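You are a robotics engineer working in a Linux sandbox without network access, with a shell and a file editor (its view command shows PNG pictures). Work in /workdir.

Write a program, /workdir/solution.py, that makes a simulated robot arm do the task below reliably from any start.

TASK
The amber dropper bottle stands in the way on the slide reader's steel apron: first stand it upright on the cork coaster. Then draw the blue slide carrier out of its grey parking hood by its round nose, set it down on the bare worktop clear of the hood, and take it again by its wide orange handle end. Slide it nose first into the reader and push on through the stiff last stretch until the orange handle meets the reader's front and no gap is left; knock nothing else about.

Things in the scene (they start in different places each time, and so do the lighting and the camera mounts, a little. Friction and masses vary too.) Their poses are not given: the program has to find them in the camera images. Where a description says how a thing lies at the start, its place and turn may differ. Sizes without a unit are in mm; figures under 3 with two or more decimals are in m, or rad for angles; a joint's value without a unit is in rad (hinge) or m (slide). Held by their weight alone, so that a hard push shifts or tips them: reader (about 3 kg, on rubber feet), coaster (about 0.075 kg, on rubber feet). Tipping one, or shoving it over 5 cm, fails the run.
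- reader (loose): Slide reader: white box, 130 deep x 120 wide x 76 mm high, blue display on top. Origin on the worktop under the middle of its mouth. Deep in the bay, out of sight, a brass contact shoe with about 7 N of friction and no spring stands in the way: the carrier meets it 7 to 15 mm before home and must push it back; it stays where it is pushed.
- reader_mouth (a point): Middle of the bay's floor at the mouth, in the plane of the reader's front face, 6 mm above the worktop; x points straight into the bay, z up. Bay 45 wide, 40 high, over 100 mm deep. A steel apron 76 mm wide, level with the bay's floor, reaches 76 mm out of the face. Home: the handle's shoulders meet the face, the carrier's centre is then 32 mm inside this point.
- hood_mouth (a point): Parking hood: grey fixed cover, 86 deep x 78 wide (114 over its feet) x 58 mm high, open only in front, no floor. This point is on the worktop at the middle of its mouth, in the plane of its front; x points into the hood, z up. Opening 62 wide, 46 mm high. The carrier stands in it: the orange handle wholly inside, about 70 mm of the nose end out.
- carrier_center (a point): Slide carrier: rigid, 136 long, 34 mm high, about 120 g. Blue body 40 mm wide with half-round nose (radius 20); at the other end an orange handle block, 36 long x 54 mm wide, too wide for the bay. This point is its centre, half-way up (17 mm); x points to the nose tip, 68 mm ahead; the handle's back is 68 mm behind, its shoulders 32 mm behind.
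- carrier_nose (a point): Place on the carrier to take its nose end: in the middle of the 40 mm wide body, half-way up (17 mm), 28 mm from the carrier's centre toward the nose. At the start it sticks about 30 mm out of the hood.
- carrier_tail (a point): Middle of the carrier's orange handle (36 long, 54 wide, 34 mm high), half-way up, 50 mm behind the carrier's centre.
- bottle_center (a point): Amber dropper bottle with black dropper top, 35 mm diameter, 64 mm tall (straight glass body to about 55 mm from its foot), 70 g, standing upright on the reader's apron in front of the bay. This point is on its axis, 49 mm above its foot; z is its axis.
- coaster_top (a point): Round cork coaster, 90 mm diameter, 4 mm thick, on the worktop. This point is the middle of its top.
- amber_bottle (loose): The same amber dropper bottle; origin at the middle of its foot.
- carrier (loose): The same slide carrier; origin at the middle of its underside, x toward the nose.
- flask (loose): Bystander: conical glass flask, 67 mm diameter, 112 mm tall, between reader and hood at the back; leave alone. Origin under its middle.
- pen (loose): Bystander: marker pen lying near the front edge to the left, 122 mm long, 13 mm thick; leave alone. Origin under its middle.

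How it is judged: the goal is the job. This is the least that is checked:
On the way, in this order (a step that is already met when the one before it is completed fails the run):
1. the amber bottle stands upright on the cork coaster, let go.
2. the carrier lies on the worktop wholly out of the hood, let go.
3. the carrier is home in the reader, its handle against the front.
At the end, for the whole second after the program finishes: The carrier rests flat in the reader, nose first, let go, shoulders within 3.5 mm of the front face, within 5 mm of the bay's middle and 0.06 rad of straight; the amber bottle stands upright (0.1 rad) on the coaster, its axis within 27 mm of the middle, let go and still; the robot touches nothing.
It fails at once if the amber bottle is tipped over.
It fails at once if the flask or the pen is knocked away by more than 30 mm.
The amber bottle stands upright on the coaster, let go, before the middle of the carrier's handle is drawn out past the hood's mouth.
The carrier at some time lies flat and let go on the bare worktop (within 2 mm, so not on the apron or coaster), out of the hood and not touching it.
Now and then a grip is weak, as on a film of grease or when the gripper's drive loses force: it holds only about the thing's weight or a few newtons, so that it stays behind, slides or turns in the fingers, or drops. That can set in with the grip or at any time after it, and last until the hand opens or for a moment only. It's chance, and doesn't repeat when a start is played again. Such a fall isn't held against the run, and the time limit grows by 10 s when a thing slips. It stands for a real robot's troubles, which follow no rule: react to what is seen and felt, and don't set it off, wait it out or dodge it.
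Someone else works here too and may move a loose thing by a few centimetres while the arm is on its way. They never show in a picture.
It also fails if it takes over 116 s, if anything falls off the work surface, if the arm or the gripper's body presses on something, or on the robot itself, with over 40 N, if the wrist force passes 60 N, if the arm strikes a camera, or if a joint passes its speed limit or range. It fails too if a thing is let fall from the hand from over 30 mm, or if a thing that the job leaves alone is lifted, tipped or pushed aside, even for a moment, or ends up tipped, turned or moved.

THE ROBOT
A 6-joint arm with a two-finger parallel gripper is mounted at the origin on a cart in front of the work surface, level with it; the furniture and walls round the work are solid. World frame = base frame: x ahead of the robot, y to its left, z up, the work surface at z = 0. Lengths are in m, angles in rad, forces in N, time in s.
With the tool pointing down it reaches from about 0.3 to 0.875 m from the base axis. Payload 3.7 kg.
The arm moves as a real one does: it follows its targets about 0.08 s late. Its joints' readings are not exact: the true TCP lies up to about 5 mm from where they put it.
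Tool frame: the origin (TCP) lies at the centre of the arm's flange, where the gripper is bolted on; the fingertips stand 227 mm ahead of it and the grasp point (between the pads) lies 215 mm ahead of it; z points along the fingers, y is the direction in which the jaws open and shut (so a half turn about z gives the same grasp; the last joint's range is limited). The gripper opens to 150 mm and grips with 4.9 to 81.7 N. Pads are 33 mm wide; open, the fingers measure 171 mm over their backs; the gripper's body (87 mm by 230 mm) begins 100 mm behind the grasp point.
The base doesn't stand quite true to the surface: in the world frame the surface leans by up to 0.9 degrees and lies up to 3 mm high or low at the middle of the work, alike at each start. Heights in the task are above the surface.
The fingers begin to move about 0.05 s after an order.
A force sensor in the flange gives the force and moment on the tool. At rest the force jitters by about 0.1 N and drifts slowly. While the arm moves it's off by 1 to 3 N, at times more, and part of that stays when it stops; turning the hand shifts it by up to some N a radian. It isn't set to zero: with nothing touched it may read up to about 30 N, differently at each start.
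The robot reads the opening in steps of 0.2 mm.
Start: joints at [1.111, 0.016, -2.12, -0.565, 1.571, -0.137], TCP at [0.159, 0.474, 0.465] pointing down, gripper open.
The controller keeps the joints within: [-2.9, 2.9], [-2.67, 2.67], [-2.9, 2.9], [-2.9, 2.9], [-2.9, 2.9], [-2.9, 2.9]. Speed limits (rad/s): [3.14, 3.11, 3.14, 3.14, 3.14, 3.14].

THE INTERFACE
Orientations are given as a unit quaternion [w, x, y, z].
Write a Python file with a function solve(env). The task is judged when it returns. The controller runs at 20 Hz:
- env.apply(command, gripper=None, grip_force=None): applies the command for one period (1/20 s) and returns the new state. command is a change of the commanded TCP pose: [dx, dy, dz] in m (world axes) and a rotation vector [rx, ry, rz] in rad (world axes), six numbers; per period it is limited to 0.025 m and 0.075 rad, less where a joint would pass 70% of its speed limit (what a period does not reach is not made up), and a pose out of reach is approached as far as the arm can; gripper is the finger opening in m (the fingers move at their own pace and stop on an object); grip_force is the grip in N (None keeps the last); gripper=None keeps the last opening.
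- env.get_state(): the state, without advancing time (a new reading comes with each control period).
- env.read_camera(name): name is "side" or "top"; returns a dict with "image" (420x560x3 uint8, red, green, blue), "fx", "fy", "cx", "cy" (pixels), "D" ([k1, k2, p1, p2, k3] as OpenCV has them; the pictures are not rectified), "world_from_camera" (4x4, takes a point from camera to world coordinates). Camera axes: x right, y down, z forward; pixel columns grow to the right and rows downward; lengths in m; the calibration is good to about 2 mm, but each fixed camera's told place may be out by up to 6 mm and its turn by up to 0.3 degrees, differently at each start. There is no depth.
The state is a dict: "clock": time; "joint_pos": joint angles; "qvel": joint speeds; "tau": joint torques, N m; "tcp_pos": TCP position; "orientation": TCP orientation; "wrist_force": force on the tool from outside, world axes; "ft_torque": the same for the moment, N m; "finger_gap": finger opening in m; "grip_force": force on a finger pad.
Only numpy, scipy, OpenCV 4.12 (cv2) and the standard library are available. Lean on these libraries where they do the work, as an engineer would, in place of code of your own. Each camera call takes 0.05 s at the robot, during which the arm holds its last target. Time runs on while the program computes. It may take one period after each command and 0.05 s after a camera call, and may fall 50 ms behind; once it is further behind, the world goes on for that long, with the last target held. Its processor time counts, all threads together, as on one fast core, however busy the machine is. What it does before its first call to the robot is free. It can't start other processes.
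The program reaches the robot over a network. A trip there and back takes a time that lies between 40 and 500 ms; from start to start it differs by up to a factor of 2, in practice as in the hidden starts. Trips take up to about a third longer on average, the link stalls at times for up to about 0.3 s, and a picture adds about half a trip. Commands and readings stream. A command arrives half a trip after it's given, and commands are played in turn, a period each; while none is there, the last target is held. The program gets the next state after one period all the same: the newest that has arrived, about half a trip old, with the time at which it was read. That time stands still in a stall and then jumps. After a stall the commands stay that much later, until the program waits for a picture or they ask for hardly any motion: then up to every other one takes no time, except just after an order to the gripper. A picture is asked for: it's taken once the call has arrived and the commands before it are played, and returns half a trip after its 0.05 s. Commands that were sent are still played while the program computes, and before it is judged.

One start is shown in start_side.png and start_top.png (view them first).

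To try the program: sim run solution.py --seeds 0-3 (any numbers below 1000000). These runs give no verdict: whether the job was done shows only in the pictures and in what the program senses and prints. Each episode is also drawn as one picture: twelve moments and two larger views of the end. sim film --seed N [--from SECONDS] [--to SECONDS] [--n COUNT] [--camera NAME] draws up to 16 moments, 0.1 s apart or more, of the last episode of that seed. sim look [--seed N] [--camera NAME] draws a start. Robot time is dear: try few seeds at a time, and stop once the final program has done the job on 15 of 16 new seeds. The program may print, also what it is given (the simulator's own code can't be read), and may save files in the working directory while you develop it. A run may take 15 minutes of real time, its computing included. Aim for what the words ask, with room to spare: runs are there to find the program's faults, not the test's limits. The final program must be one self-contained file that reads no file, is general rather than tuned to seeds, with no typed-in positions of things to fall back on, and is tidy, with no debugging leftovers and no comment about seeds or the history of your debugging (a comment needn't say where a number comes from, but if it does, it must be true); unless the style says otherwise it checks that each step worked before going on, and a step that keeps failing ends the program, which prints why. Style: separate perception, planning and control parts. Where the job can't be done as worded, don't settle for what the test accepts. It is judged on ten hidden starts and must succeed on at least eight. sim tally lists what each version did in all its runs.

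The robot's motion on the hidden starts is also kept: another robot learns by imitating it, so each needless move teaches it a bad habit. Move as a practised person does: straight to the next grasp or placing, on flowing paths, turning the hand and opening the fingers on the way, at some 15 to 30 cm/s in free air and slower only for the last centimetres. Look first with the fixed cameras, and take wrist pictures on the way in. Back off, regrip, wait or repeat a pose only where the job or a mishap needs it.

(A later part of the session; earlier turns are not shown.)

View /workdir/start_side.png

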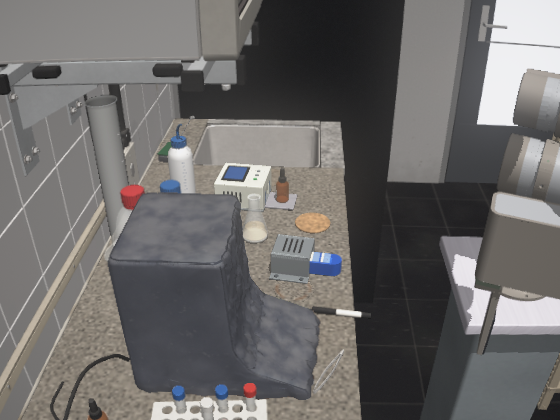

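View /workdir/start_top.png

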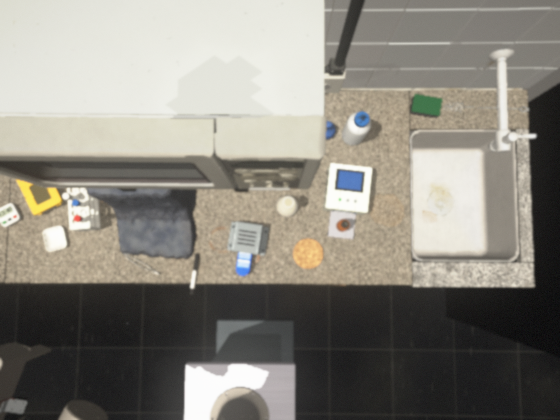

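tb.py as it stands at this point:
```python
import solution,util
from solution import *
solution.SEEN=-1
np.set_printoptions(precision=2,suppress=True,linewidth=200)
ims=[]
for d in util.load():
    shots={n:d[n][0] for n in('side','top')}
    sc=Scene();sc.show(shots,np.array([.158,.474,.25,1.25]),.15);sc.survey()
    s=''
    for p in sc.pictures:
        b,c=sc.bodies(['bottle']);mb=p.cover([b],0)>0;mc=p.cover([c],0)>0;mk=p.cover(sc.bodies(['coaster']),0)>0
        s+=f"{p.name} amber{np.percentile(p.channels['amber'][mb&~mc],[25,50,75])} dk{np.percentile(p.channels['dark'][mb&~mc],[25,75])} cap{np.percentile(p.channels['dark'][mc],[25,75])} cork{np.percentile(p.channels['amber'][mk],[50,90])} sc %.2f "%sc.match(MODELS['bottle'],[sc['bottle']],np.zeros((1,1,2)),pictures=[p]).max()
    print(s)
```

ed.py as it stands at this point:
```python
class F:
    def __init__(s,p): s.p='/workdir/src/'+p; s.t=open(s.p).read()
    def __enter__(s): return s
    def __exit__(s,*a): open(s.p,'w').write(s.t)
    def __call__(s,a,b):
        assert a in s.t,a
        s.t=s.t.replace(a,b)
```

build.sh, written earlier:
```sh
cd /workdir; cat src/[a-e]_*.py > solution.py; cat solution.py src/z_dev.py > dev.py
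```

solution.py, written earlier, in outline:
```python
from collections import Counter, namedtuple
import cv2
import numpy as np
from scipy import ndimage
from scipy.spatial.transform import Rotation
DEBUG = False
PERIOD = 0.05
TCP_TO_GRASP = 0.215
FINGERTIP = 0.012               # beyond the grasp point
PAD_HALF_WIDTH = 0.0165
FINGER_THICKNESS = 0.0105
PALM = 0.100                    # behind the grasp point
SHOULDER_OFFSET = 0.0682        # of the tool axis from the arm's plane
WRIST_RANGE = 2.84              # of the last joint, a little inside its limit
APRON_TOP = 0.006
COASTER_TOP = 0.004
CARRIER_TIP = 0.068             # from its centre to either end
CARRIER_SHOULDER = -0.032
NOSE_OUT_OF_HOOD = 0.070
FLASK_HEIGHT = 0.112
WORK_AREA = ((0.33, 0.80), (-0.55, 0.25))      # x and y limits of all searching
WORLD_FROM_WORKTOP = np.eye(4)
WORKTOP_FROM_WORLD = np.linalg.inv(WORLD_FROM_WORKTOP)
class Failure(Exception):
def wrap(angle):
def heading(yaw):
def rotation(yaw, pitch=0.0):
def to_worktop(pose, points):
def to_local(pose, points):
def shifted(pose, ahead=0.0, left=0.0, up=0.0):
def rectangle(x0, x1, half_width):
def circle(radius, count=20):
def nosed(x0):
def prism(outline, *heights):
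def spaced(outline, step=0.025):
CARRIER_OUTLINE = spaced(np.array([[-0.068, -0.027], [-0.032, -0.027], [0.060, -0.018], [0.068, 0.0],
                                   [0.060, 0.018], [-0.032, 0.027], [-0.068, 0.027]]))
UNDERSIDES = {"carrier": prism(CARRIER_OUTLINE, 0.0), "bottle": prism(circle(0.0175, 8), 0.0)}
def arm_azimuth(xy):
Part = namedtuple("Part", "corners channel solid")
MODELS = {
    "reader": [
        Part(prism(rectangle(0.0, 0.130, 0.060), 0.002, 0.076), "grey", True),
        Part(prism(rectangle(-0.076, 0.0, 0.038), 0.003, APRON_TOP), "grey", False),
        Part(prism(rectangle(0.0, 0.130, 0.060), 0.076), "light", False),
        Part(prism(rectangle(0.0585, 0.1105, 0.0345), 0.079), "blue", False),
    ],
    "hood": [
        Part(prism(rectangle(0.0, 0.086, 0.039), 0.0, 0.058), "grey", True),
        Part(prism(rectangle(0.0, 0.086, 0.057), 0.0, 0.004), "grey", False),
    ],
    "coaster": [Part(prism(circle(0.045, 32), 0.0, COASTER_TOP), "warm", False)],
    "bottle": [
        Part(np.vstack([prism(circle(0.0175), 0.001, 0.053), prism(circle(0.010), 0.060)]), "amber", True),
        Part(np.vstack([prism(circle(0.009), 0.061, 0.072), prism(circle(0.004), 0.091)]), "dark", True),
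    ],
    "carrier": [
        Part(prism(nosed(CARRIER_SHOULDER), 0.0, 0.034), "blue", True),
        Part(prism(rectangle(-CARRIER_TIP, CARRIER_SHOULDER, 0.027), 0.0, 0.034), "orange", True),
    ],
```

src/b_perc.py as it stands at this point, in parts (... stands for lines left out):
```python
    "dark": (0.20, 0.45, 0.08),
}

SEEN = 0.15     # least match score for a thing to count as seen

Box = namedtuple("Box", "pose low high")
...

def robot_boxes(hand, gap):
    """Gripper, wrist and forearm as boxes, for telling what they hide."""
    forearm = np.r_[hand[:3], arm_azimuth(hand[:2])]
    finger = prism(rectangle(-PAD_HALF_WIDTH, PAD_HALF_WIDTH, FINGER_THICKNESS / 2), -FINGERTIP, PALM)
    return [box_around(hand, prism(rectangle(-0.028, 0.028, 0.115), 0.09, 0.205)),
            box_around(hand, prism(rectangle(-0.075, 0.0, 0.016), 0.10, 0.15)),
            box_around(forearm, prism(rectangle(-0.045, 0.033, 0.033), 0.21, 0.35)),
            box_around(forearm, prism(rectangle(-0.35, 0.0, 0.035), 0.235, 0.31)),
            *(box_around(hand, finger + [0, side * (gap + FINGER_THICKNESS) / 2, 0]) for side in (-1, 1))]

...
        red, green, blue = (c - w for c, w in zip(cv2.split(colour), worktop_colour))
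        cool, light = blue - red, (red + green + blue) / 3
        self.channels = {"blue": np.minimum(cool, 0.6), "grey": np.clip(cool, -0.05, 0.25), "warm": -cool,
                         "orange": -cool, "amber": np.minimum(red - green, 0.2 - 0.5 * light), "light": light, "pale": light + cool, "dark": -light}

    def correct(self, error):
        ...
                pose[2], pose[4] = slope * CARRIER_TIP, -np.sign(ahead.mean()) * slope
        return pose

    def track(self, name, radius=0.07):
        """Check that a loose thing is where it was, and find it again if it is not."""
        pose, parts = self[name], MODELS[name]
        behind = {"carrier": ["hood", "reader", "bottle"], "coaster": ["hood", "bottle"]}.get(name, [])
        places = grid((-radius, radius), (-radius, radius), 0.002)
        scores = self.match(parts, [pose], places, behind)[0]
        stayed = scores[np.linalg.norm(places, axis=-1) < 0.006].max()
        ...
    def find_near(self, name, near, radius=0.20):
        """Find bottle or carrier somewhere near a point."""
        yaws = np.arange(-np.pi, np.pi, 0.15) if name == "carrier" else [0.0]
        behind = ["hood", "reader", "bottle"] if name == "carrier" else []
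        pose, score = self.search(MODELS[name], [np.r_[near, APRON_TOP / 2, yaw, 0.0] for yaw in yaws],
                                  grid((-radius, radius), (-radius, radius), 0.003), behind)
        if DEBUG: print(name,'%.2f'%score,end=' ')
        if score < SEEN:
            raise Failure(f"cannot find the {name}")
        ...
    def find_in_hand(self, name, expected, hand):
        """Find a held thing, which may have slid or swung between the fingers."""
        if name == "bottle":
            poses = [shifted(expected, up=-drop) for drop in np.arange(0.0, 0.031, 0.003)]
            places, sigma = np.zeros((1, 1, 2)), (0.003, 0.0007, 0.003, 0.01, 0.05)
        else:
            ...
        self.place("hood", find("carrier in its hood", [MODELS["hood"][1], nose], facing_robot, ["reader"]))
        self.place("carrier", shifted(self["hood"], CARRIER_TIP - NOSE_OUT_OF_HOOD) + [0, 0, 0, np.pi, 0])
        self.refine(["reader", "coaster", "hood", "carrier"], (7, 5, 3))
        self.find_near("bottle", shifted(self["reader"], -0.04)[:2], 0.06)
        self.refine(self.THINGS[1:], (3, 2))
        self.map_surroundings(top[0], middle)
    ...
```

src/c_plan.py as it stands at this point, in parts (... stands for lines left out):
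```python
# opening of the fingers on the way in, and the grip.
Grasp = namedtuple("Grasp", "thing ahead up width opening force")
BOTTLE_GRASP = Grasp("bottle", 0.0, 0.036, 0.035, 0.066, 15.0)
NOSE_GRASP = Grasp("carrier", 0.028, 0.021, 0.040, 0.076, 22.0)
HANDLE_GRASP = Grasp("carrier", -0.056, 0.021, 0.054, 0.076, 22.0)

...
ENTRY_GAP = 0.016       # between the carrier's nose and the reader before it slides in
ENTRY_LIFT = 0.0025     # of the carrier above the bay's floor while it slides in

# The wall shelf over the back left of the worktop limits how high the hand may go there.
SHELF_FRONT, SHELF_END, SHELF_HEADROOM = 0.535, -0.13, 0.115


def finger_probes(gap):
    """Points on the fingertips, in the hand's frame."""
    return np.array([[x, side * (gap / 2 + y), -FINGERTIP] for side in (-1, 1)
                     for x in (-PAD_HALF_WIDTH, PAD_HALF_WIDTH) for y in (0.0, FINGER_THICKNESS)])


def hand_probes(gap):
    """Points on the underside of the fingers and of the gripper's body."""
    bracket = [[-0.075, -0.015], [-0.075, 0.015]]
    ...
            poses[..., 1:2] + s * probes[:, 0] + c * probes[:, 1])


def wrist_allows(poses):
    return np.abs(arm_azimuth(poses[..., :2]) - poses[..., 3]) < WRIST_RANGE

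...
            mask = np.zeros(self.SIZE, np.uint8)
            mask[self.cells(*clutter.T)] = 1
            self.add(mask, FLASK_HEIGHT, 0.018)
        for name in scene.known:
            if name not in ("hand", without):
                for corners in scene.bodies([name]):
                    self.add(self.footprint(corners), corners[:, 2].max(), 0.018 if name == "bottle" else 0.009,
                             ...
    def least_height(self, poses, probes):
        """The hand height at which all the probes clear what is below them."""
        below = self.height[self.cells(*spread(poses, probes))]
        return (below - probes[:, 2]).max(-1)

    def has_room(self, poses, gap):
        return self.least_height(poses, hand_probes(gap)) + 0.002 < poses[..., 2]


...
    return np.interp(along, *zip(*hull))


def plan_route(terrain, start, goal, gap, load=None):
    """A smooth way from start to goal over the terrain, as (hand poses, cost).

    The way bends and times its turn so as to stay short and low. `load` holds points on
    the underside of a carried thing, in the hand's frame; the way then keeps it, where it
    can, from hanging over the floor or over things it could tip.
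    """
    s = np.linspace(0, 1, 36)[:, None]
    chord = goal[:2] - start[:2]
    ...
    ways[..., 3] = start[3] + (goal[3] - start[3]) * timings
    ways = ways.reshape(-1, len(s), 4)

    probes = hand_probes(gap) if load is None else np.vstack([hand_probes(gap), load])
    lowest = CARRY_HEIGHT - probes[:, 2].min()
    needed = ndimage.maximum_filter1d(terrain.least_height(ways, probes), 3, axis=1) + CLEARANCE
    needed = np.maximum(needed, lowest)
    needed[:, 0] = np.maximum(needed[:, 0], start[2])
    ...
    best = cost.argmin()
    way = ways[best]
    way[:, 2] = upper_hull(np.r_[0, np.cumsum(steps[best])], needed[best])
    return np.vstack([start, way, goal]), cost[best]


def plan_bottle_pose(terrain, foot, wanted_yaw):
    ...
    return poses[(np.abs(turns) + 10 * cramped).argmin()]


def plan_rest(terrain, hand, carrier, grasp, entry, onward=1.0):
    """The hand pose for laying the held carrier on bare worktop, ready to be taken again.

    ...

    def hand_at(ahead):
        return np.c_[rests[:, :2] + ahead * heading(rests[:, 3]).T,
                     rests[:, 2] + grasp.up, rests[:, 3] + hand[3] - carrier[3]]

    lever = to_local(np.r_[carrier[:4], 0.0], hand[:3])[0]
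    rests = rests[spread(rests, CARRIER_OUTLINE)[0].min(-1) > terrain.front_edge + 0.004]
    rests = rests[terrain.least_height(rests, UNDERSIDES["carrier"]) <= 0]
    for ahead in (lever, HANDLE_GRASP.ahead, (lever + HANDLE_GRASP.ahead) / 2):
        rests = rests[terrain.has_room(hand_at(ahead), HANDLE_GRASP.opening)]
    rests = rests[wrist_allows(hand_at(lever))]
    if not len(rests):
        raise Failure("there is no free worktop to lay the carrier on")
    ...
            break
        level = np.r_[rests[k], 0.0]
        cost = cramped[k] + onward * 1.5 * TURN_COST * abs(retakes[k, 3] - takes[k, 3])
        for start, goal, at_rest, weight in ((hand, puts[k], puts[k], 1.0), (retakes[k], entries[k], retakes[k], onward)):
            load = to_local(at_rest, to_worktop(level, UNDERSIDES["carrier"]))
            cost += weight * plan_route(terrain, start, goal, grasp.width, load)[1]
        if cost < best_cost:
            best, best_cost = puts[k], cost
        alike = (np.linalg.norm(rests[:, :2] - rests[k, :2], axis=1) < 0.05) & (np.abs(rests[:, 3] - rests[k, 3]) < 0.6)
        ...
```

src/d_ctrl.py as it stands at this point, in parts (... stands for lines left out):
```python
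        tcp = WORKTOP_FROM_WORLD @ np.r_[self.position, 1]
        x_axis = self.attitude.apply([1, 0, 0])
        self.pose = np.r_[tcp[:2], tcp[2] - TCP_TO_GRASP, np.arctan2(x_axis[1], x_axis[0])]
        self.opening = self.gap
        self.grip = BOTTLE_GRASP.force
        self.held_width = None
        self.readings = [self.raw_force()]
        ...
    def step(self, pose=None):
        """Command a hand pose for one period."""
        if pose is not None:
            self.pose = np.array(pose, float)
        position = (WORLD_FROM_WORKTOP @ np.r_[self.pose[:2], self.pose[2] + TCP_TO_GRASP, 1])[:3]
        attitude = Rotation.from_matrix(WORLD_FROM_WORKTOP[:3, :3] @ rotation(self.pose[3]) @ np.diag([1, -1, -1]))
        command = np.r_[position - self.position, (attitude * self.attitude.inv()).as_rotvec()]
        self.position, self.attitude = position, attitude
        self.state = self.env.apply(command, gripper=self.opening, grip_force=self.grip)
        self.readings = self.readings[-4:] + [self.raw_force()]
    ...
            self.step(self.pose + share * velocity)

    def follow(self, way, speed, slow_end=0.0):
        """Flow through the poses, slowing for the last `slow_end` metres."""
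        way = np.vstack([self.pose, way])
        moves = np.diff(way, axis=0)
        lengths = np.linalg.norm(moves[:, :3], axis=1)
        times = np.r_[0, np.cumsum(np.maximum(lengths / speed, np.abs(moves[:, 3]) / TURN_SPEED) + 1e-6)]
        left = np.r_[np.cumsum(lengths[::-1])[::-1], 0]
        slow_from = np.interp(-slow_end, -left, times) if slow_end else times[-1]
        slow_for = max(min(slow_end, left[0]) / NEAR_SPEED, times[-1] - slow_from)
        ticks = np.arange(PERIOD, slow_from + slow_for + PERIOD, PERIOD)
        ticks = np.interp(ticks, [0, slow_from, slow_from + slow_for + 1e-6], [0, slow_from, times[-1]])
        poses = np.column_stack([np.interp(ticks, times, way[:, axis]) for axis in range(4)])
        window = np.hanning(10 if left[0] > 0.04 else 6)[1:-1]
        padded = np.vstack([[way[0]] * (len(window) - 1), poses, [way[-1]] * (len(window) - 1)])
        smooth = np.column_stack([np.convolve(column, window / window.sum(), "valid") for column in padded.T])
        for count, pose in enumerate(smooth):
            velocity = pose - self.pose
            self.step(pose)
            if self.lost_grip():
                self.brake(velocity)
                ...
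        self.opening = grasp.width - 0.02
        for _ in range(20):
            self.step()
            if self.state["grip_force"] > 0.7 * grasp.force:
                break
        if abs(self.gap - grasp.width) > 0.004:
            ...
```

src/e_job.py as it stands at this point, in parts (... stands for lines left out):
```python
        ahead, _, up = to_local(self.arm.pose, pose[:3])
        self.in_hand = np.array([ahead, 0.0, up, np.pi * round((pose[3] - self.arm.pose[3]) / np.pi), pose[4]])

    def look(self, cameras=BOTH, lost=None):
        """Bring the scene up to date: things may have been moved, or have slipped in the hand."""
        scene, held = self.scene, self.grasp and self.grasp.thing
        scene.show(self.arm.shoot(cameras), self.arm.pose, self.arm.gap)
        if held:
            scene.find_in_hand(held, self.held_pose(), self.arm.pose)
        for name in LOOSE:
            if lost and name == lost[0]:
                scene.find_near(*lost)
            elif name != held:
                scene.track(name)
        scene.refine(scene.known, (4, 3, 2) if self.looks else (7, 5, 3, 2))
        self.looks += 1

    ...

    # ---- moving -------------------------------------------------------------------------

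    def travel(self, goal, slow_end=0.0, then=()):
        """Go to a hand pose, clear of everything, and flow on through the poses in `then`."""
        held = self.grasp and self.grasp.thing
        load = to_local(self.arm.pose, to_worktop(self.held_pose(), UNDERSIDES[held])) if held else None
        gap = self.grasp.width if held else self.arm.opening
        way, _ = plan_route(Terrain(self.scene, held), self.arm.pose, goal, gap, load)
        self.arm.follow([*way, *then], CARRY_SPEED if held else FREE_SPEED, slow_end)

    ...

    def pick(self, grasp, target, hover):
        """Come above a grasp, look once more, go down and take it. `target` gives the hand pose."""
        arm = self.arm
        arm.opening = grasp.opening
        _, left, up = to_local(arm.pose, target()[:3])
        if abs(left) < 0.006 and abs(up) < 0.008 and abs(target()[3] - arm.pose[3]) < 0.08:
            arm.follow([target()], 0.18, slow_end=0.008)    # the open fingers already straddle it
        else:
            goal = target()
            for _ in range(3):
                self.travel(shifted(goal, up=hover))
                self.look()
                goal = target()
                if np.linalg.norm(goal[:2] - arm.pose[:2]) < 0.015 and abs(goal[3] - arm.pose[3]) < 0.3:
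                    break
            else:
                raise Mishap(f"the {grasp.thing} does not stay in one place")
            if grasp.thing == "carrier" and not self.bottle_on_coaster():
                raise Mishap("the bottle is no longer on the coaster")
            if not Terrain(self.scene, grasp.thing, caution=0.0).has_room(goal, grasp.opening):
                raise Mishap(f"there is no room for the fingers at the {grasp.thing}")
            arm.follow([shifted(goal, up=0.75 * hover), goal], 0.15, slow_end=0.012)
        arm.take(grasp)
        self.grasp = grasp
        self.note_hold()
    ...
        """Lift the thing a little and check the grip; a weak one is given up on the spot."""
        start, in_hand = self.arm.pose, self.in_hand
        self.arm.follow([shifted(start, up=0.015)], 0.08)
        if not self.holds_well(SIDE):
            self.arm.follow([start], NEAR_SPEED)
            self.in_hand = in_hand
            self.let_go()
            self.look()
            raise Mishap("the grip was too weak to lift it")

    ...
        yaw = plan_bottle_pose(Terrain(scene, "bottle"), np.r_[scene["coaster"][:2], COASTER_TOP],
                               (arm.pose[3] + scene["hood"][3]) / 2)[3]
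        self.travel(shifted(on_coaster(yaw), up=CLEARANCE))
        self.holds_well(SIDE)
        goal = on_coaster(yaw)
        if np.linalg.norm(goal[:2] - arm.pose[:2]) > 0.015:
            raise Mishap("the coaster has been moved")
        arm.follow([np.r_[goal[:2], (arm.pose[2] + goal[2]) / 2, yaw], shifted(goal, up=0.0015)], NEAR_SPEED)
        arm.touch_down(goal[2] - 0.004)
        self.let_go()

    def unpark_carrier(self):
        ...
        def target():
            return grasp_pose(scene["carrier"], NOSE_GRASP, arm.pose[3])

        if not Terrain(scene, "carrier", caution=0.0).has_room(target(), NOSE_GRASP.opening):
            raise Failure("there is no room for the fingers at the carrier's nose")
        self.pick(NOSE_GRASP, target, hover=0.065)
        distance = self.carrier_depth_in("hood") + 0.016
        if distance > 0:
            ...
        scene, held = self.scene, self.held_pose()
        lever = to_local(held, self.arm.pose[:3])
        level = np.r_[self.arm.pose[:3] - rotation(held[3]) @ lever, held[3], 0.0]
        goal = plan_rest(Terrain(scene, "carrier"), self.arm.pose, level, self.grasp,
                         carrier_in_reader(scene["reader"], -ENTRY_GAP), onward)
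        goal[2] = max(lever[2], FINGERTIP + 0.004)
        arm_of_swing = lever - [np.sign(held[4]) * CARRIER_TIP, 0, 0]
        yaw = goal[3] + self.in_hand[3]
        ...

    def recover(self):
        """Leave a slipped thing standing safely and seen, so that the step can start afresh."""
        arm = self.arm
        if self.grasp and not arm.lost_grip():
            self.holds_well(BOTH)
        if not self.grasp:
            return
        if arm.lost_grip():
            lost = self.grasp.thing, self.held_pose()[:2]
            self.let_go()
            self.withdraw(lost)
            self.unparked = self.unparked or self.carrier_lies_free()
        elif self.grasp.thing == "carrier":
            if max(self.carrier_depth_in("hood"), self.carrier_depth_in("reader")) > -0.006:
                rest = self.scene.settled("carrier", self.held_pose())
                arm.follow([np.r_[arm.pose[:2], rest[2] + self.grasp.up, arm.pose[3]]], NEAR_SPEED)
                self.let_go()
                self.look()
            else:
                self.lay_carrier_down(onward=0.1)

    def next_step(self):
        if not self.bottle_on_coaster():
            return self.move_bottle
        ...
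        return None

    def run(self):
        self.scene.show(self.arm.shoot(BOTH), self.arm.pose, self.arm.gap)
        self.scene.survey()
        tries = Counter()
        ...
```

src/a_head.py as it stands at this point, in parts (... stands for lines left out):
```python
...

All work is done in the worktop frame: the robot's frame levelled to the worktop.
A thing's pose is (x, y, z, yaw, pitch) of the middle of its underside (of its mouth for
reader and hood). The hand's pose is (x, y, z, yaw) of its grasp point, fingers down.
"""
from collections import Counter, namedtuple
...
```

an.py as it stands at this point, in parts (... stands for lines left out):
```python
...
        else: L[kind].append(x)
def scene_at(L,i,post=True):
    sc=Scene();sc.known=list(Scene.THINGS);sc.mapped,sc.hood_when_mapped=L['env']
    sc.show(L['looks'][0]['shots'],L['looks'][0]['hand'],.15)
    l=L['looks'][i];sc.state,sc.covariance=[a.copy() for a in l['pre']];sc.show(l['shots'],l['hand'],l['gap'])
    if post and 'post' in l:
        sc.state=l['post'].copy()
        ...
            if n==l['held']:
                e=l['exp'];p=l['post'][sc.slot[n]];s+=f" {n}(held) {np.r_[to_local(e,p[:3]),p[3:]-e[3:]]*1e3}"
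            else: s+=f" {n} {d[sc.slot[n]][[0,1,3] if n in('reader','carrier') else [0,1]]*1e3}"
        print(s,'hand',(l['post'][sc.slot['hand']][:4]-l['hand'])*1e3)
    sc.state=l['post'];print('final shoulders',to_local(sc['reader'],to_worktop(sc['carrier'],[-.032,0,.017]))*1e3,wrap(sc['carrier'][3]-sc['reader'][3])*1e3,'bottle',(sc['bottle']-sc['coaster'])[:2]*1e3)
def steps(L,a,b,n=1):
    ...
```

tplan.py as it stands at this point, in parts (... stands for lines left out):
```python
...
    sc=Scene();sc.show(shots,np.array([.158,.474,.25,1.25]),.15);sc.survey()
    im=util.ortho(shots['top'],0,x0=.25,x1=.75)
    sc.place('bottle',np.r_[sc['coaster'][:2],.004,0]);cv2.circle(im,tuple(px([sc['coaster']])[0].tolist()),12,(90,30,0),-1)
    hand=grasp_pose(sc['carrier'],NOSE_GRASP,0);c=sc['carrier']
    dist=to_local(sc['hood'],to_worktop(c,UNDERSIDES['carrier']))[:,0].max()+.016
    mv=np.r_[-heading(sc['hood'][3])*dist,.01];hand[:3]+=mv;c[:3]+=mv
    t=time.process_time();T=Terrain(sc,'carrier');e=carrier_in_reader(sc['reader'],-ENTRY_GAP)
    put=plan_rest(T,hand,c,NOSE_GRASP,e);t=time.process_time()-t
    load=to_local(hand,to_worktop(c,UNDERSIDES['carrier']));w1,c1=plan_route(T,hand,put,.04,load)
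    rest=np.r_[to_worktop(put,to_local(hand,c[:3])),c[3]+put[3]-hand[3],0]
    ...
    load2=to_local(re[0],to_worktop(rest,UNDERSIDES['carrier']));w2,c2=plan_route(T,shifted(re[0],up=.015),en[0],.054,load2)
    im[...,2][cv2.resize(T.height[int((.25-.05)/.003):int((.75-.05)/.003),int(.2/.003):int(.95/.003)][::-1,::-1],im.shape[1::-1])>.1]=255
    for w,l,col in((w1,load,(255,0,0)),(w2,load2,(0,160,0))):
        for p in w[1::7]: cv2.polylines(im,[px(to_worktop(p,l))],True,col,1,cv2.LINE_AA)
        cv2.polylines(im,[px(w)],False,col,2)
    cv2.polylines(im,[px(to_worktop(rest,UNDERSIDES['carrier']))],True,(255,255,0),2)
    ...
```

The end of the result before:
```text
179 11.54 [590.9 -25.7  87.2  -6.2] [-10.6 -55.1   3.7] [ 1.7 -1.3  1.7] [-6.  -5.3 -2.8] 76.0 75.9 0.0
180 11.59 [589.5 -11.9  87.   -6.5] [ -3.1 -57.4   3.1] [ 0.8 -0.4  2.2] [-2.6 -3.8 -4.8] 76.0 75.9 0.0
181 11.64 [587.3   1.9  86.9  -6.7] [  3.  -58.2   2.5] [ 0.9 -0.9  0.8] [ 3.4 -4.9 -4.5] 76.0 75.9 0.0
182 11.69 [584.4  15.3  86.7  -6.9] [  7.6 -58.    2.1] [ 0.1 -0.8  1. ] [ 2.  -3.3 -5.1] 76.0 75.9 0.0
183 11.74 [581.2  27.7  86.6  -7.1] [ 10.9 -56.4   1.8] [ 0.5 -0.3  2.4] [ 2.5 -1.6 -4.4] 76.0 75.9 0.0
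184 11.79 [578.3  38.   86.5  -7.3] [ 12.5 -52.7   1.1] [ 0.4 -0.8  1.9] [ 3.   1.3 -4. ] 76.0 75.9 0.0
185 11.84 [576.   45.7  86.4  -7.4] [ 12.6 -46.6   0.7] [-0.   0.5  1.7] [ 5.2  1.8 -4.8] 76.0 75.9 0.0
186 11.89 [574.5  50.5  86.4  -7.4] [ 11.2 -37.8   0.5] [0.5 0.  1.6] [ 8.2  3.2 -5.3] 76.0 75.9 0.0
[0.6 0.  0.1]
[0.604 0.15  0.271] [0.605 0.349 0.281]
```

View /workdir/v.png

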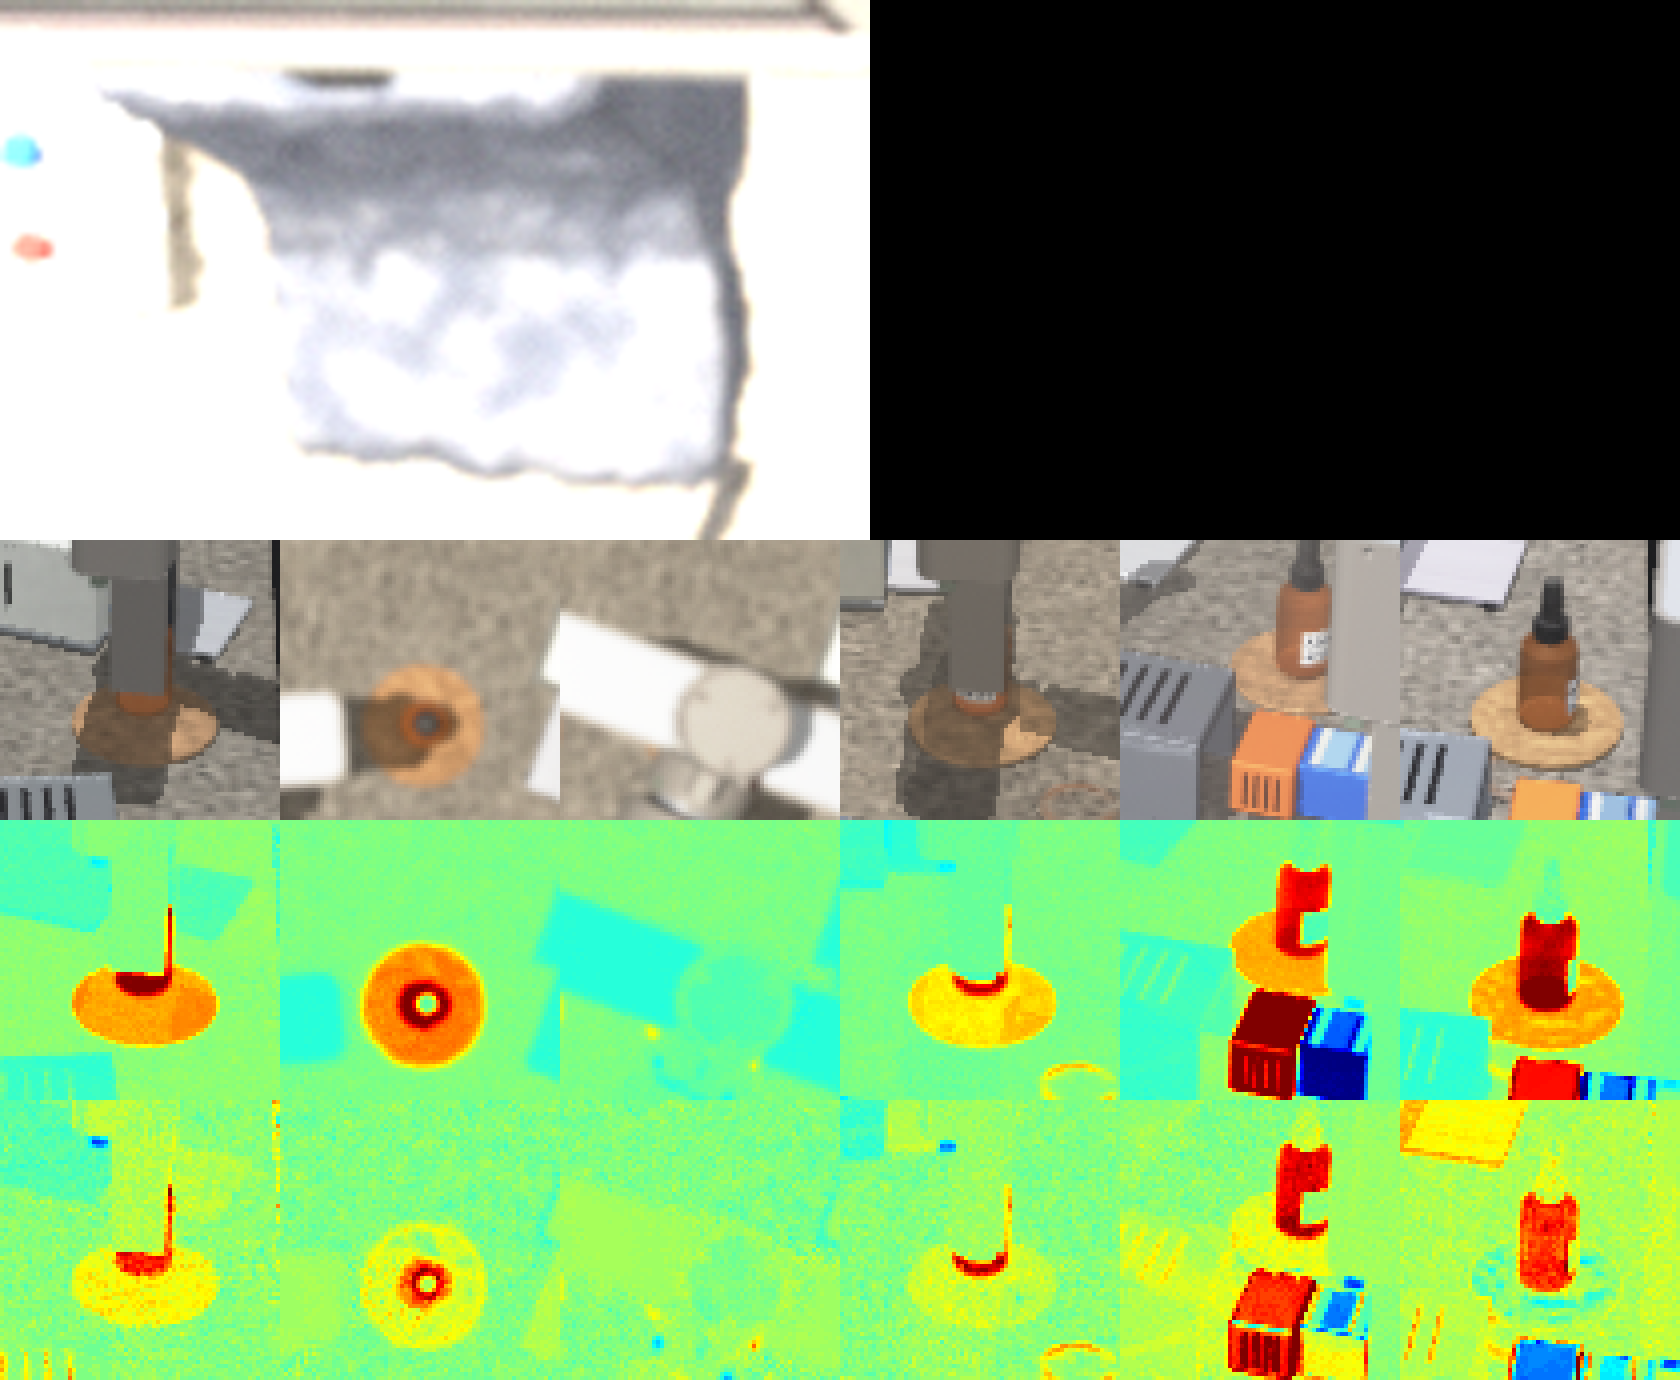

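```bash
cd /workdir; cat > tb.py <<'E'
import solution,util
from solution import *
np.set_printoptions(precision=2,suppress=True,linewidth=200)
im=np.full((700,1000,3),255,np.uint8)
for d in util.load():
    shots={n:d[n][0] for n in('side','top')}
    sc=Scene();sc.show(shots,np.array([.158,.474,.25,1.25]),.15);sc.survey()
    for p in sc.pictures:
        b,c=sc.bodies(['bottle']);mb=(p.cover([b],0)>0)&(p.cover([c],0)==0);mk=cv2.erode(p.cover(sc.bodies(['coaster']),0),None,iterations=2)>0
        col=np.log(shots[p.name]['image'].astype(np.float32)+8)-p.worktop_colour
        rg=col[...,0]-col[...,1];rb=col[...,0]-col[...,2]
        for m,c in((mk,(0,160,0)),(mb,(0,0,255) if p.name=='side' else (255,0,0))):
            for x,y in zip(rb[m],rg[m]): cv2.circle(im,(int(200+x*800),int(600-y*1000)),0,c)
for x in np.arange(0,1,.2): im[::3,int(200+x*800)]=0
for y in np.arange(0,.6,.1): im[int(600-y*1000),::3]=0
cv2.imwrite('v.png',im)
E
python3 tb.py
```

View /workdir/v.png

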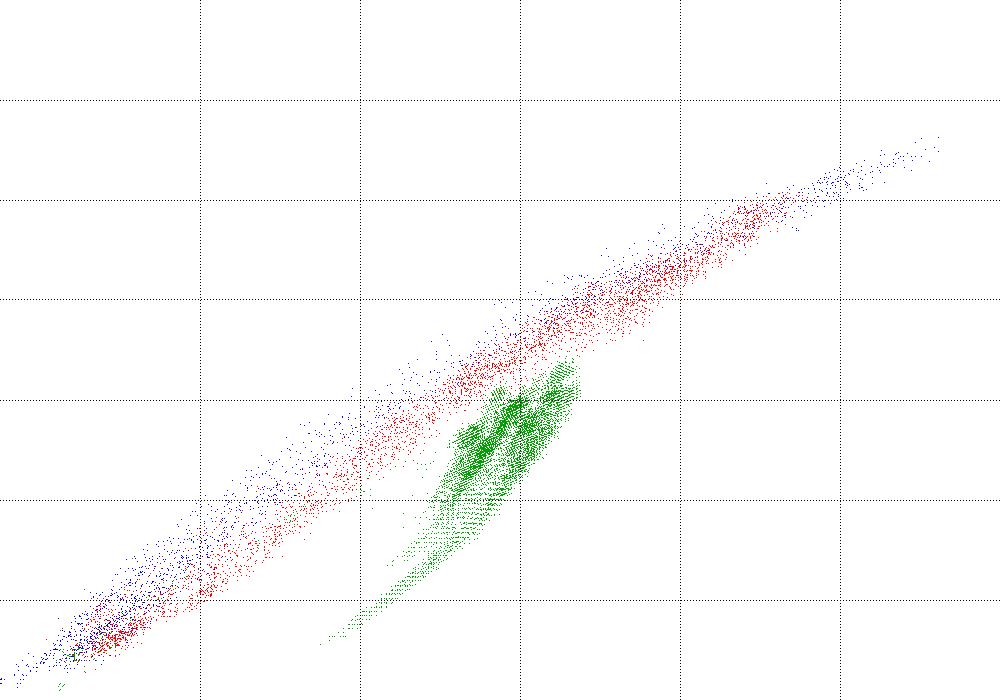

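```bash
cd /workdir; python3 - <<'E'
from ed import F
with F('b_perc.py') as r:
    r('"amber": np.minimum(red - green, 0.2 - 0.5 * light)','"amber": red - green')
    r('''    forearm = np.r_[hand[:3], arm_azimuth(hand[:2])]
''','''    wrist = to_worktop(hand, [0.0, 0.0, 0.272])
    azimuth = arm_azimuth(wrist[:2])
    forearm = np.r_[wrist, azimuth, hand[4] * np.cos(hand[3] - azimuth)]
''')
    r("box_around(forearm, prism(rectangle(-0.045, 0.033, 0.033), 0.21, 0.35))","box_around(hand, prism(rectangle(-0.035, 0.035, 0.035), 0.21, 0.35))")
    r("rectangle(-0.35, 0.0, 0.035), 0.235, 0.31)","rectangle(-0.35, 0.0, 0.035), -0.038, 0.038)")
    r('''    def track(self, name, radius=0.07):
        """Check that a loose thing is where it was, and find it again if it is not."""
        pose, parts = self[name], MODELS[name]
        behind = {"carrier": ["hood", "reader", "bottle"], "coaster": ["hood", "bottle"]}.get(name, [])
''','''    def discount_cork(self):
        """Cork is nearly as red as amber glass: let it count neither for nor against the bottle."""
        low, high, _ = CHANNELS["amber"]
        for picture in self.pictures:
            amber = picture.channels["amber"]
            amber[(picture.cover(self.bodies(["coaster"]), 2) > 0) & (amber > low) & (amber < 0.26)] = (2 * low + high) / 3

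    def track(self, name, radius=0.06):
        """Check that a loose thing is where it was, and find it again if it is not."""
        pose, parts, behind = self[name], MODELS[name], SCREENED_BY[name]
''')
    r('''        behind = ["hood", "reader", "bottle"] if name == "carrier" else []
''','')
    r("0.003), behind)\n        if DEBUG","0.003), SCREENED_BY[name])\n        if DEBUG")
    r("SEEN = 0.15 ",'''# What may hide a thing, or be mistaken for it.
SCREENED_BY = {"reader": [], "coaster": ["hood", "bottle", "carrier"], "bottle": ["carrier"],
               "carrier": ["hood", "reader", "bottle"]}

SEEN = 0.15 ''')
    r('''        self.find_near("bottle", shifted''','''        self.discount_cork()
        self.find_near("bottle", shifted''')
    r("np.arange(0.0, 0.031, 0.003)]","np.arange(0.0, 0.016, 0.003)]")
with F('c_plan.py') as r:
    i=r.t.index("def hand_probes");j=r.t.index("def wrist_allows")
    r.t=r.t[:i]+'''BODY_PROBES = np.vstack([prism(spaced(rectangle(-0.028, 0.028, 0.115), 0.04), PALM),
                         prism(rectangle(-0.075, -0.075, 0.015)[1:3], PALM),        # its side bracket
                         prism(rectangle(-0.028, 0.028, 0.115), TCP_TO_GRASP)])


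def hand_probes(gap, lean=0.0):
    """Points on the fingertips and round the gripper's body, in the hand's level frame."""
    fingers = [[x, side * (gap / 2 + y), -FINGERTIP] for side in (-1, 1)
               for x in (-PAD_HALF_WIDTH, PAD_HALF_WIDTH) for y in (0.0, FINGER_THICKNESS)]
    return np.vstack([fingers, BODY_PROBES]) @ rotation(0.0, lean).T


def spread(poses, probes):
    """The xy of each probe for each (x, y, z, yaw) pose."""
    c, s = np.cos(poses[..., 3:4]), np.sin(poses[..., 3:4])
    return (poses[..., 0:1] + c * probes[..., 0] - s * probes[..., 1],
            poses[..., 1:2] + s * probes[..., 0] + c * probes[..., 1])


'''+r.t[j:]
    i=r.t.index("def finger_probes");j=r.t.index("BODY_PROBES =");r.t=r.t[:i]+r.t[j:]
    r("(below - probes[:, 2])","(below - probes[..., 2])")
    r("def has_room(self, poses, gap):","def has_room(self, poses, gap, lean=0.0):")
    r("hand_probes(gap)) + 0.002","hand_probes(gap, lean)) + 0.002")
    r('''# The wall shelf over the back left of the worktop limits how high the hand may go there.
''','''# Fixed furniture at the back left: the tall part of the covered analyser, which the gripper's
# body must pass, and the wall shelf, which limits how high the hand may go beneath it.
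ANALYSER, ANALYSER_HEIGHT = rectangle(0.585, 0.850, 0.110) + [0.0, 0.255], 0.30
''')
    r('''        for name in scene.known:
            if name not in ("hand"''','''        self.add(self.footprint(ANALYSER), ANALYSER_HEIGHT, 0.012)
        for name in scene.known:
            if name not in ("hand"''')
    r("def plan_route(terrain, start, goal, gap, load=None):","def plan_route(terrain, start, goal, gap, load=None, leans=(0.0, 0.0)):")
    r('''    can, from hanging over the floor or over things it could tip.
''','''    can, from hanging over the floor or over things it could tip. `leans` are the hand's
    at start and goal, and the poses returned have the lean as a fifth entry.
''')
    r('''    probes = hand_probes(gap) if load is None else np.vstack([hand_probes(gap), load])
    lowest = CARRY_HEIGHT - probes[:, 2].min()
''','''    lean = np.interp(s, [0.1, 0.7], leans)
    probes = np.array([np.vstack([hand_probes(gap, angle), *([] if load is None else [load])]) for angle in lean[:, 0]])
    lowest = CARRY_HEIGHT - probes[..., 2].min()
''')
    r('''    return np.vstack([start, way, goal]), cost[best]
''','''    return np.vstack([np.r_[start, leans[0]], np.c_[way, lean], np.r_[goal, leans[1]]]), cost[best]


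def plan_lean(terrain, pose, gap):
    """The grasp pose and the least lean about the jaws' axis that give the hand room there."""
    away = -np.sign(np.cos(pose[3]))
    for angle in np.arange(0.0, 0.71, 0.05):
        raised = shifted(pose, up=FINGERTIP * (np.cos(angle) - 1) + PAD_HALF_WIDTH * np.sin(angle))
        corners = spread(raised, hand_probes(gap, away * angle))
        if terrain.height[terrain.cells(*corners)].max() < ANALYSER_HEIGHT - 0.01:
            break
    return raised, away * angle
''')
    r("def plan_rest(terrain, hand, carrier, grasp, entry, onward=1.0):","def plan_rest(terrain, hand, lean, carrier, entry, onward=1.0):")
    r("rests[:, 2] + grasp.up,","rests[:, 2] + HANDLE_GRASP.up,")
    r('''    for ahead in (lever, HANDLE_GRASP.ahead, (lever + HANDLE_GRASP.ahead) / 2):
        rests = rests[terrain.has_room(hand_at(ahead), HANDLE_GRASP.opening)]
''','''    for share in (0.0, 0.5, 1.0):       # the open hand passes along it to the handle
        passing = hand_at(lever + share * (HANDLE_GRASP.ahead - lever)) + [0, 0, abs(lean) * PAD_HALF_WIDTH, 0]
        rests = rests[terrain.has_room(passing, HANDLE_GRASP.opening, lean * (1 - share))]
''')
    r('''        for start, goal, at_rest, weight in ((hand, puts[k], puts[k], 1.0), (retakes[k], entries[k], retakes[k], onward)):
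            load = to_local(at_rest, to_worktop(level, UNDERSIDES["carrier"]))
            cost += weight * plan_route(terrain, start, goal, grasp.width, load)[1]
''','''        underside = to_worktop(level, UNDERSIDES["carrier"])
        cost += plan_route(terrain, hand, puts[k], NOSE_GRASP.width, to_local(puts[k], underside), (lean, lean))[1]
        cost += onward * plan_route(terrain, retakes[k], entries[k], HANDLE_GRASP.width, to_local(retakes[k], underside))[1]
''')
    r('Grasp("carrier", 0.028,','Grasp("carrier", 0.031,')
with F('d_ctrl.py') as r:
    r("        self.opening = self.gap\n","        self.lean = 0.0\n        self.opening = self.gap\n")
    r('''            self.pose = np.array(pose, float)
        position = (WORLD_FROM_WORKTOP @ np.r_[self.pose[:2], self.pose[2] + TCP_TO_GRASP, 1])[:3]
        attitude = Rotation.from_matrix(WORLD_FROM_WORKTOP[:3, :3] @ rotation(self.pose[3]) @ np.diag([1, -1, -1]))
''','''            self.pose = np.array(pose, float)
        axes = rotation(self.pose[3], self.lean)
        position = (WORLD_FROM_WORKTOP @ np.r_[self.pose[:3] + TCP_TO_GRASP * axes[:, 2], 1])[:3]
        attitude = Rotation.from_matrix(WORLD_FROM_WORKTOP[:3, :3] @ axes @ np.diag([1, -1, -1]))
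''')
    r('''"""Flow through the poses, slowing for the last `slow_end` metres."""
        way = np.vstack([self.pose, way])
''','''"""Flow through the poses, slowing for the last `slow_end` metres.

        A pose may have the hand's lean as a fifth entry; without one the lean is kept.
        """
        rows = [np.r_[self.pose, self.lean]]
        for pose in way:
            rows.append(np.r_[pose, rows[-1][4]][:5])
        way = np.array(rows)
''')
    r("np.maximum(lengths / speed, np.abs(moves[:, 3]) / TURN_SPEED)","np.maximum(lengths / speed, turns / TURN_SPEED)")
    r("        times = np.r_[0","        turns = np.hypot(moves[:, 3], 2 * moves[:, 4])\n        times = np.r_[0")
    r("way[:, axis]) for axis in range(4)","way[:, axis]) for axis in range(5)")
    r('''            velocity = pose - self.pose
            self.step(pose)''','''            velocity, self.lean = pose[:4] - self.pose, pose[4]
            self.step(pose[:4])''')
    r("0.7 * grasp.force","0.6 * grasp.force")
with F('e_job.py') as r:
    r('''    def look(self, cameras=BOTH, lost=None):''','''    def take_pictures(self, cameras):
        self.scene.show(self.arm.shoot(cameras), np.r_[self.arm.pose, self.arm.lean], self.arm.gap)

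    def look(self, cameras=BOTH, lost=None):''')
    r('''        scene.show(self.arm.shoot(cameras), self.arm.pose, self.arm.gap)
        if held:
            scene.find_in_hand(held, self.held_pose(), self.arm.pose)
        for name in LOOSE:
            if lost and name == lost[0]:
                scene.find_near(*lost)
            elif name != held:
                scene.track(name)
''','''        self.take_pictures(cameras)
        if held:
            scene.place(held, self.held_pose())
        for name in LOOSE:
            if name == held:
                scene.find_in_hand(held, self.held_pose(), self.arm.pose)
            elif lost and name == lost[0]:
                scene.find_near(*lost)
            else:
                scene.track(name)
            if name == "coaster":
                scene.discount_cork()
''')
    r("self.scene.show(self.arm.shoot(BOTH), self.arm.pose, self.arm.gap)","self.take_pictures(BOTH)")
    r("def travel(self, goal, slow_end=0.0, then=()):","def travel(self, goal, slow_end=0.0, then=(), lean=None):")
    r('''        way, _ = plan_route(Terrain(self.scene, held), self.arm.pose, goal, gap, load)''','''        leans = self.arm.lean, self.arm.lean if lean is None else lean
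        way, _ = plan_route(Terrain(self.scene, held), self.arm.pose, goal, gap, load, leans)''')
    i=r.t.index("        arm = self.arm\n        arm.opening = grasp.opening");j=r.t.index("        arm.take(grasp)")
    r.t=r.t[:i]+'''        arm = self.arm
        arm.opening = grasp.opening
        goal, lean = plan_lean(Terrain(self.scene, grasp.thing), target(), grasp.opening)
        _, left, up = to_local(arm.pose, goal[:3])
        if abs(left) < 0.006 and abs(up) < 0.012 and abs(goal[3] - arm.pose[3]) < 0.08:
            arm.follow([np.r_[goal, lean]], 0.18, slow_end=0.008)       # the open fingers already straddle it
        else:
            for _ in range(3):
                self.travel(shifted(goal, up=hover), lean=lean)
                self.look()
                goal, lean = plan_lean(Terrain(self.scene, grasp.thing), target(), grasp.opening)
                if np.linalg.norm(goal[:2] - arm.pose[:2]) < 0.015 and abs(goal[3] - arm.pose[3]) < 0.3:
                    break
            else:
                raise Mishap(f"the {grasp.thing} does not stay in one place")
            if grasp.thing == "carrier" and not self.bottle_on_coaster():
                raise Mishap("the bottle is no longer on the coaster")
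            if not Terrain(self.scene, grasp.thing, caution=0.0).has_room(goal, grasp.opening, lean):
                raise Mishap(f"there is no room for the hand at the {grasp.thing}")
            arm.follow([np.r_[shifted(goal, up=0.75 * hover), lean], goal], 0.15, slow_end=0.012)
'''+r.t[j:]
    r('''        if not Terrain(scene, "carrier", caution=0.0).has_room(target(), NOSE_GRASP.opening):
            raise Failure("there is no room for the fingers at the carrier's nose")
''','')
    r('''            self.let_go()
            self.look()
            raise Mishap("the grip was too weak''','''            self.let_go()
            raise Mishap("the grip was too weak''')
    r('''        self.holds_well(SIDE)
        goal = on_coaster(yaw)''','''        self.look(SIDE)
        goal = on_coaster(yaw)''')
    r('self.arm.pose, level, self.grasp,\n','self.arm.pose, self.arm.lean, level,\n')
    r("goal[2] = max(lever[2], FINGERTIP + 0.004)","goal[2] = max(lever[2], 0.004 - hand_probes(0.0, self.arm.lean)[:, 2].min())")
    r("rest[2] + self.grasp.up, arm.pose[3]]]","rest[2] + self.grasp.up + PAD_HALF_WIDTH * abs(arm.lean), arm.pose[3]]]")
with F('a_head.py') as r:
    r("is (x, y, z, yaw) of its grasp point, fingers down.","is (x, y, z, yaw) of its grasp point, fingers down;\nwhere room is short it also leans about the axis along which its jaws close.")
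import re
s=open('an.py').read()
s=s.replace("sc.show(L['looks'][0]['shots'],L['looks'][0]['hand'],.15)","sc.show(L['looks'][0]['shots'],np.r_[L['looks'][0]['hand'],0][:5],.15)").replace("sc.show(l['shots'],l['hand'],","sc.show(l['shots'],np.r_[l['hand'],0][:5],").replace("[:4]-l['hand'])","[:4]-l['hand'][:4])")
open('an.py','w').write(s)
s=open('tplan.py').read().replace(".25,1.25]",".25,1.25,0]").replace("plan_rest(T,hand,c,NOSE_GRASP,e)","plan_rest(T,hand,lean,c,e)").replace("hand=grasp_pose(sc['carrier'],NOSE_GRASP,0);","hand,lean=plan_lean(Terrain(sc,'carrier'),grasp_pose(sc['carrier'],NOSE_GRASP,0),.076);print('lean %.2f'%lean,end=' ');").replace(".04,load)",".04,load,(lean,lean))").replace("to_worktop(p,l)","to_worktop(p[:4],l)")
open('tplan.py','w').write(s)
E
sh build.sh; OMP_NUM_THREADS=1 python3 tplan.py; sim run dev.py --seeds 0,8,14
```

```text
reader 0.75 coaster 0.96 carrier in its hood 0.81 bottle 0.84 flask 0.10 lean -0.00 z 14 17 flip 0 c 0.3 0.3 t0.31
reader 0.77 coaster 0.95 carrier in its hood 0.73 bottle 1.18 flask 0.69 lean -0.00 z 14 17 flip -3 c 0.3 0.4 t0.23
reader 0.74 coaster 0.96 carrier in its hood 0.73 bottle 1.03 flask 0.44 lean -0.00 z 14 17 flip 0 c 0.3 0.3 t0.30
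reader 0.75 coaster 0.86 carrier in its hood 0.71 bottle 0.70 flask 0.50 lean -0.35 z 18 17 flip 0 c 0.2 0.4 t0.19
reader 0.74 coaster 0.76 carrier in its hood 0.78 bottle 1.05 flask 0.69 lean -0.00 z 14 17 flip 0 c 0.2 0.4 t0.25
reader 0.77 coaster 0.93 carrier in its hood 0.69 bottle 0.83 flask 0.82 lean -0.20 z 19 17 flip 0 c 0.3 0.3 t0.19
reader 0.75 coaster 0.92 carrier in its hood 0.83 bottle 0.78 flask 0.82 lean -0.00 z 14 67 flip -3 c 0.2 0.7 t0.18
reader 0.71 coaster 0.91 carrier in its hood 0.77 bottle 1.01 flask 0.00 lean -0.00 z 14 17 flip 0 c 0.3 0.5 t0.19
reader 0.76 coaster 0.93 carrier in its hood 0.74 bottle 0.95 flask 0.00 lean -0.00 z 14 17 flip 0 c 0.3 0.3 t0.20
reader 0.75 coaster 0.93 carrier in its hood 0.78 bottle 1.03 flask 0.90 lean -0.00 z 106 18 flip 0 c 1.3 0.3 t0.19
reader 0.72 coaster 0.95 carrier in its hood 0.74 bottle 1.17 flask 0.63 lean -0.00 z 16 17 flip 0 c 0.4 0.5 t0.18
reader 0.74 coaster 0.93 carrier in its hood 0.53 bottle 0.86 flask 0.76 lean -0.00 z 14 97 flip 0 c 0.2 0.8 t0.20
reader 0.74 coaster 0.93 carrier in its hood 0.73 bottle 0.74 flask 0.00 lean -0.00 z 14 87 flip 0 c 0.3 0.7 t0.22
reader 0.78 coaster 0.93 carrier in its hood 0.77 bottle 1.12 flask 0.82 lean -0.00 z 106 18 flip 0 c 1.4 0.3 t0.22
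reader 0.76 coaster 0.92 carrier in its hood 0.78 bottle 0.64 flask 0.00 lean -0.00 z 14 17 flip 0 c 0.3 0.3 t0.32
reader 0.69 coaster 0.95 carrier in its hood 0.80 bottle 1.00 flask 0.16 lean -0.00 z 69 17 flip 0 c 0.7 0.3 t0.35
seed 0: ran (32.04 s, 2.72 s of it while the program computed)
  peaks (forces smoothed over 0.04 s; joint_speed as a share of its limit): {'wrist_N': 31.86, 'joint_speed': 0.37}
  printed:
    log 45482487
    Done: the bottle is on the coaster and the carrier is home.
seed 8: ran (32.11 s, 3.22 s of it while the program computed)
  peaks (forces smoothed over 0.04 s; joint_speed as a share of its limit): {'wrist_N': 17.48, 'joint_speed': 0.59}; upsets: ['coaster was moved 16 mm at 3.4 s']
  printed:
    log 42992472
    Done: the bottle is on the coaster and the carrier is home.
seed 14: ran (33.82 s, 2.86 s of it while the program computed)
  peaks (forces smoothed over 0.04 s; joint_speed as a share of its limit): {'wrist_N': 19.26, 'joint_speed': 0.45}
  printed:
    log 43103144
    Done: the bottle is on the coaster and the carrier is home.
seed 0 drawn, picture: /workdir/pics/film_28_0.png
seed 8 drawn, picture: /workdir/pics/film_28_8.png
seed 14 drawn, picture: /workdir/pics/film_28_14.png
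3 run
```

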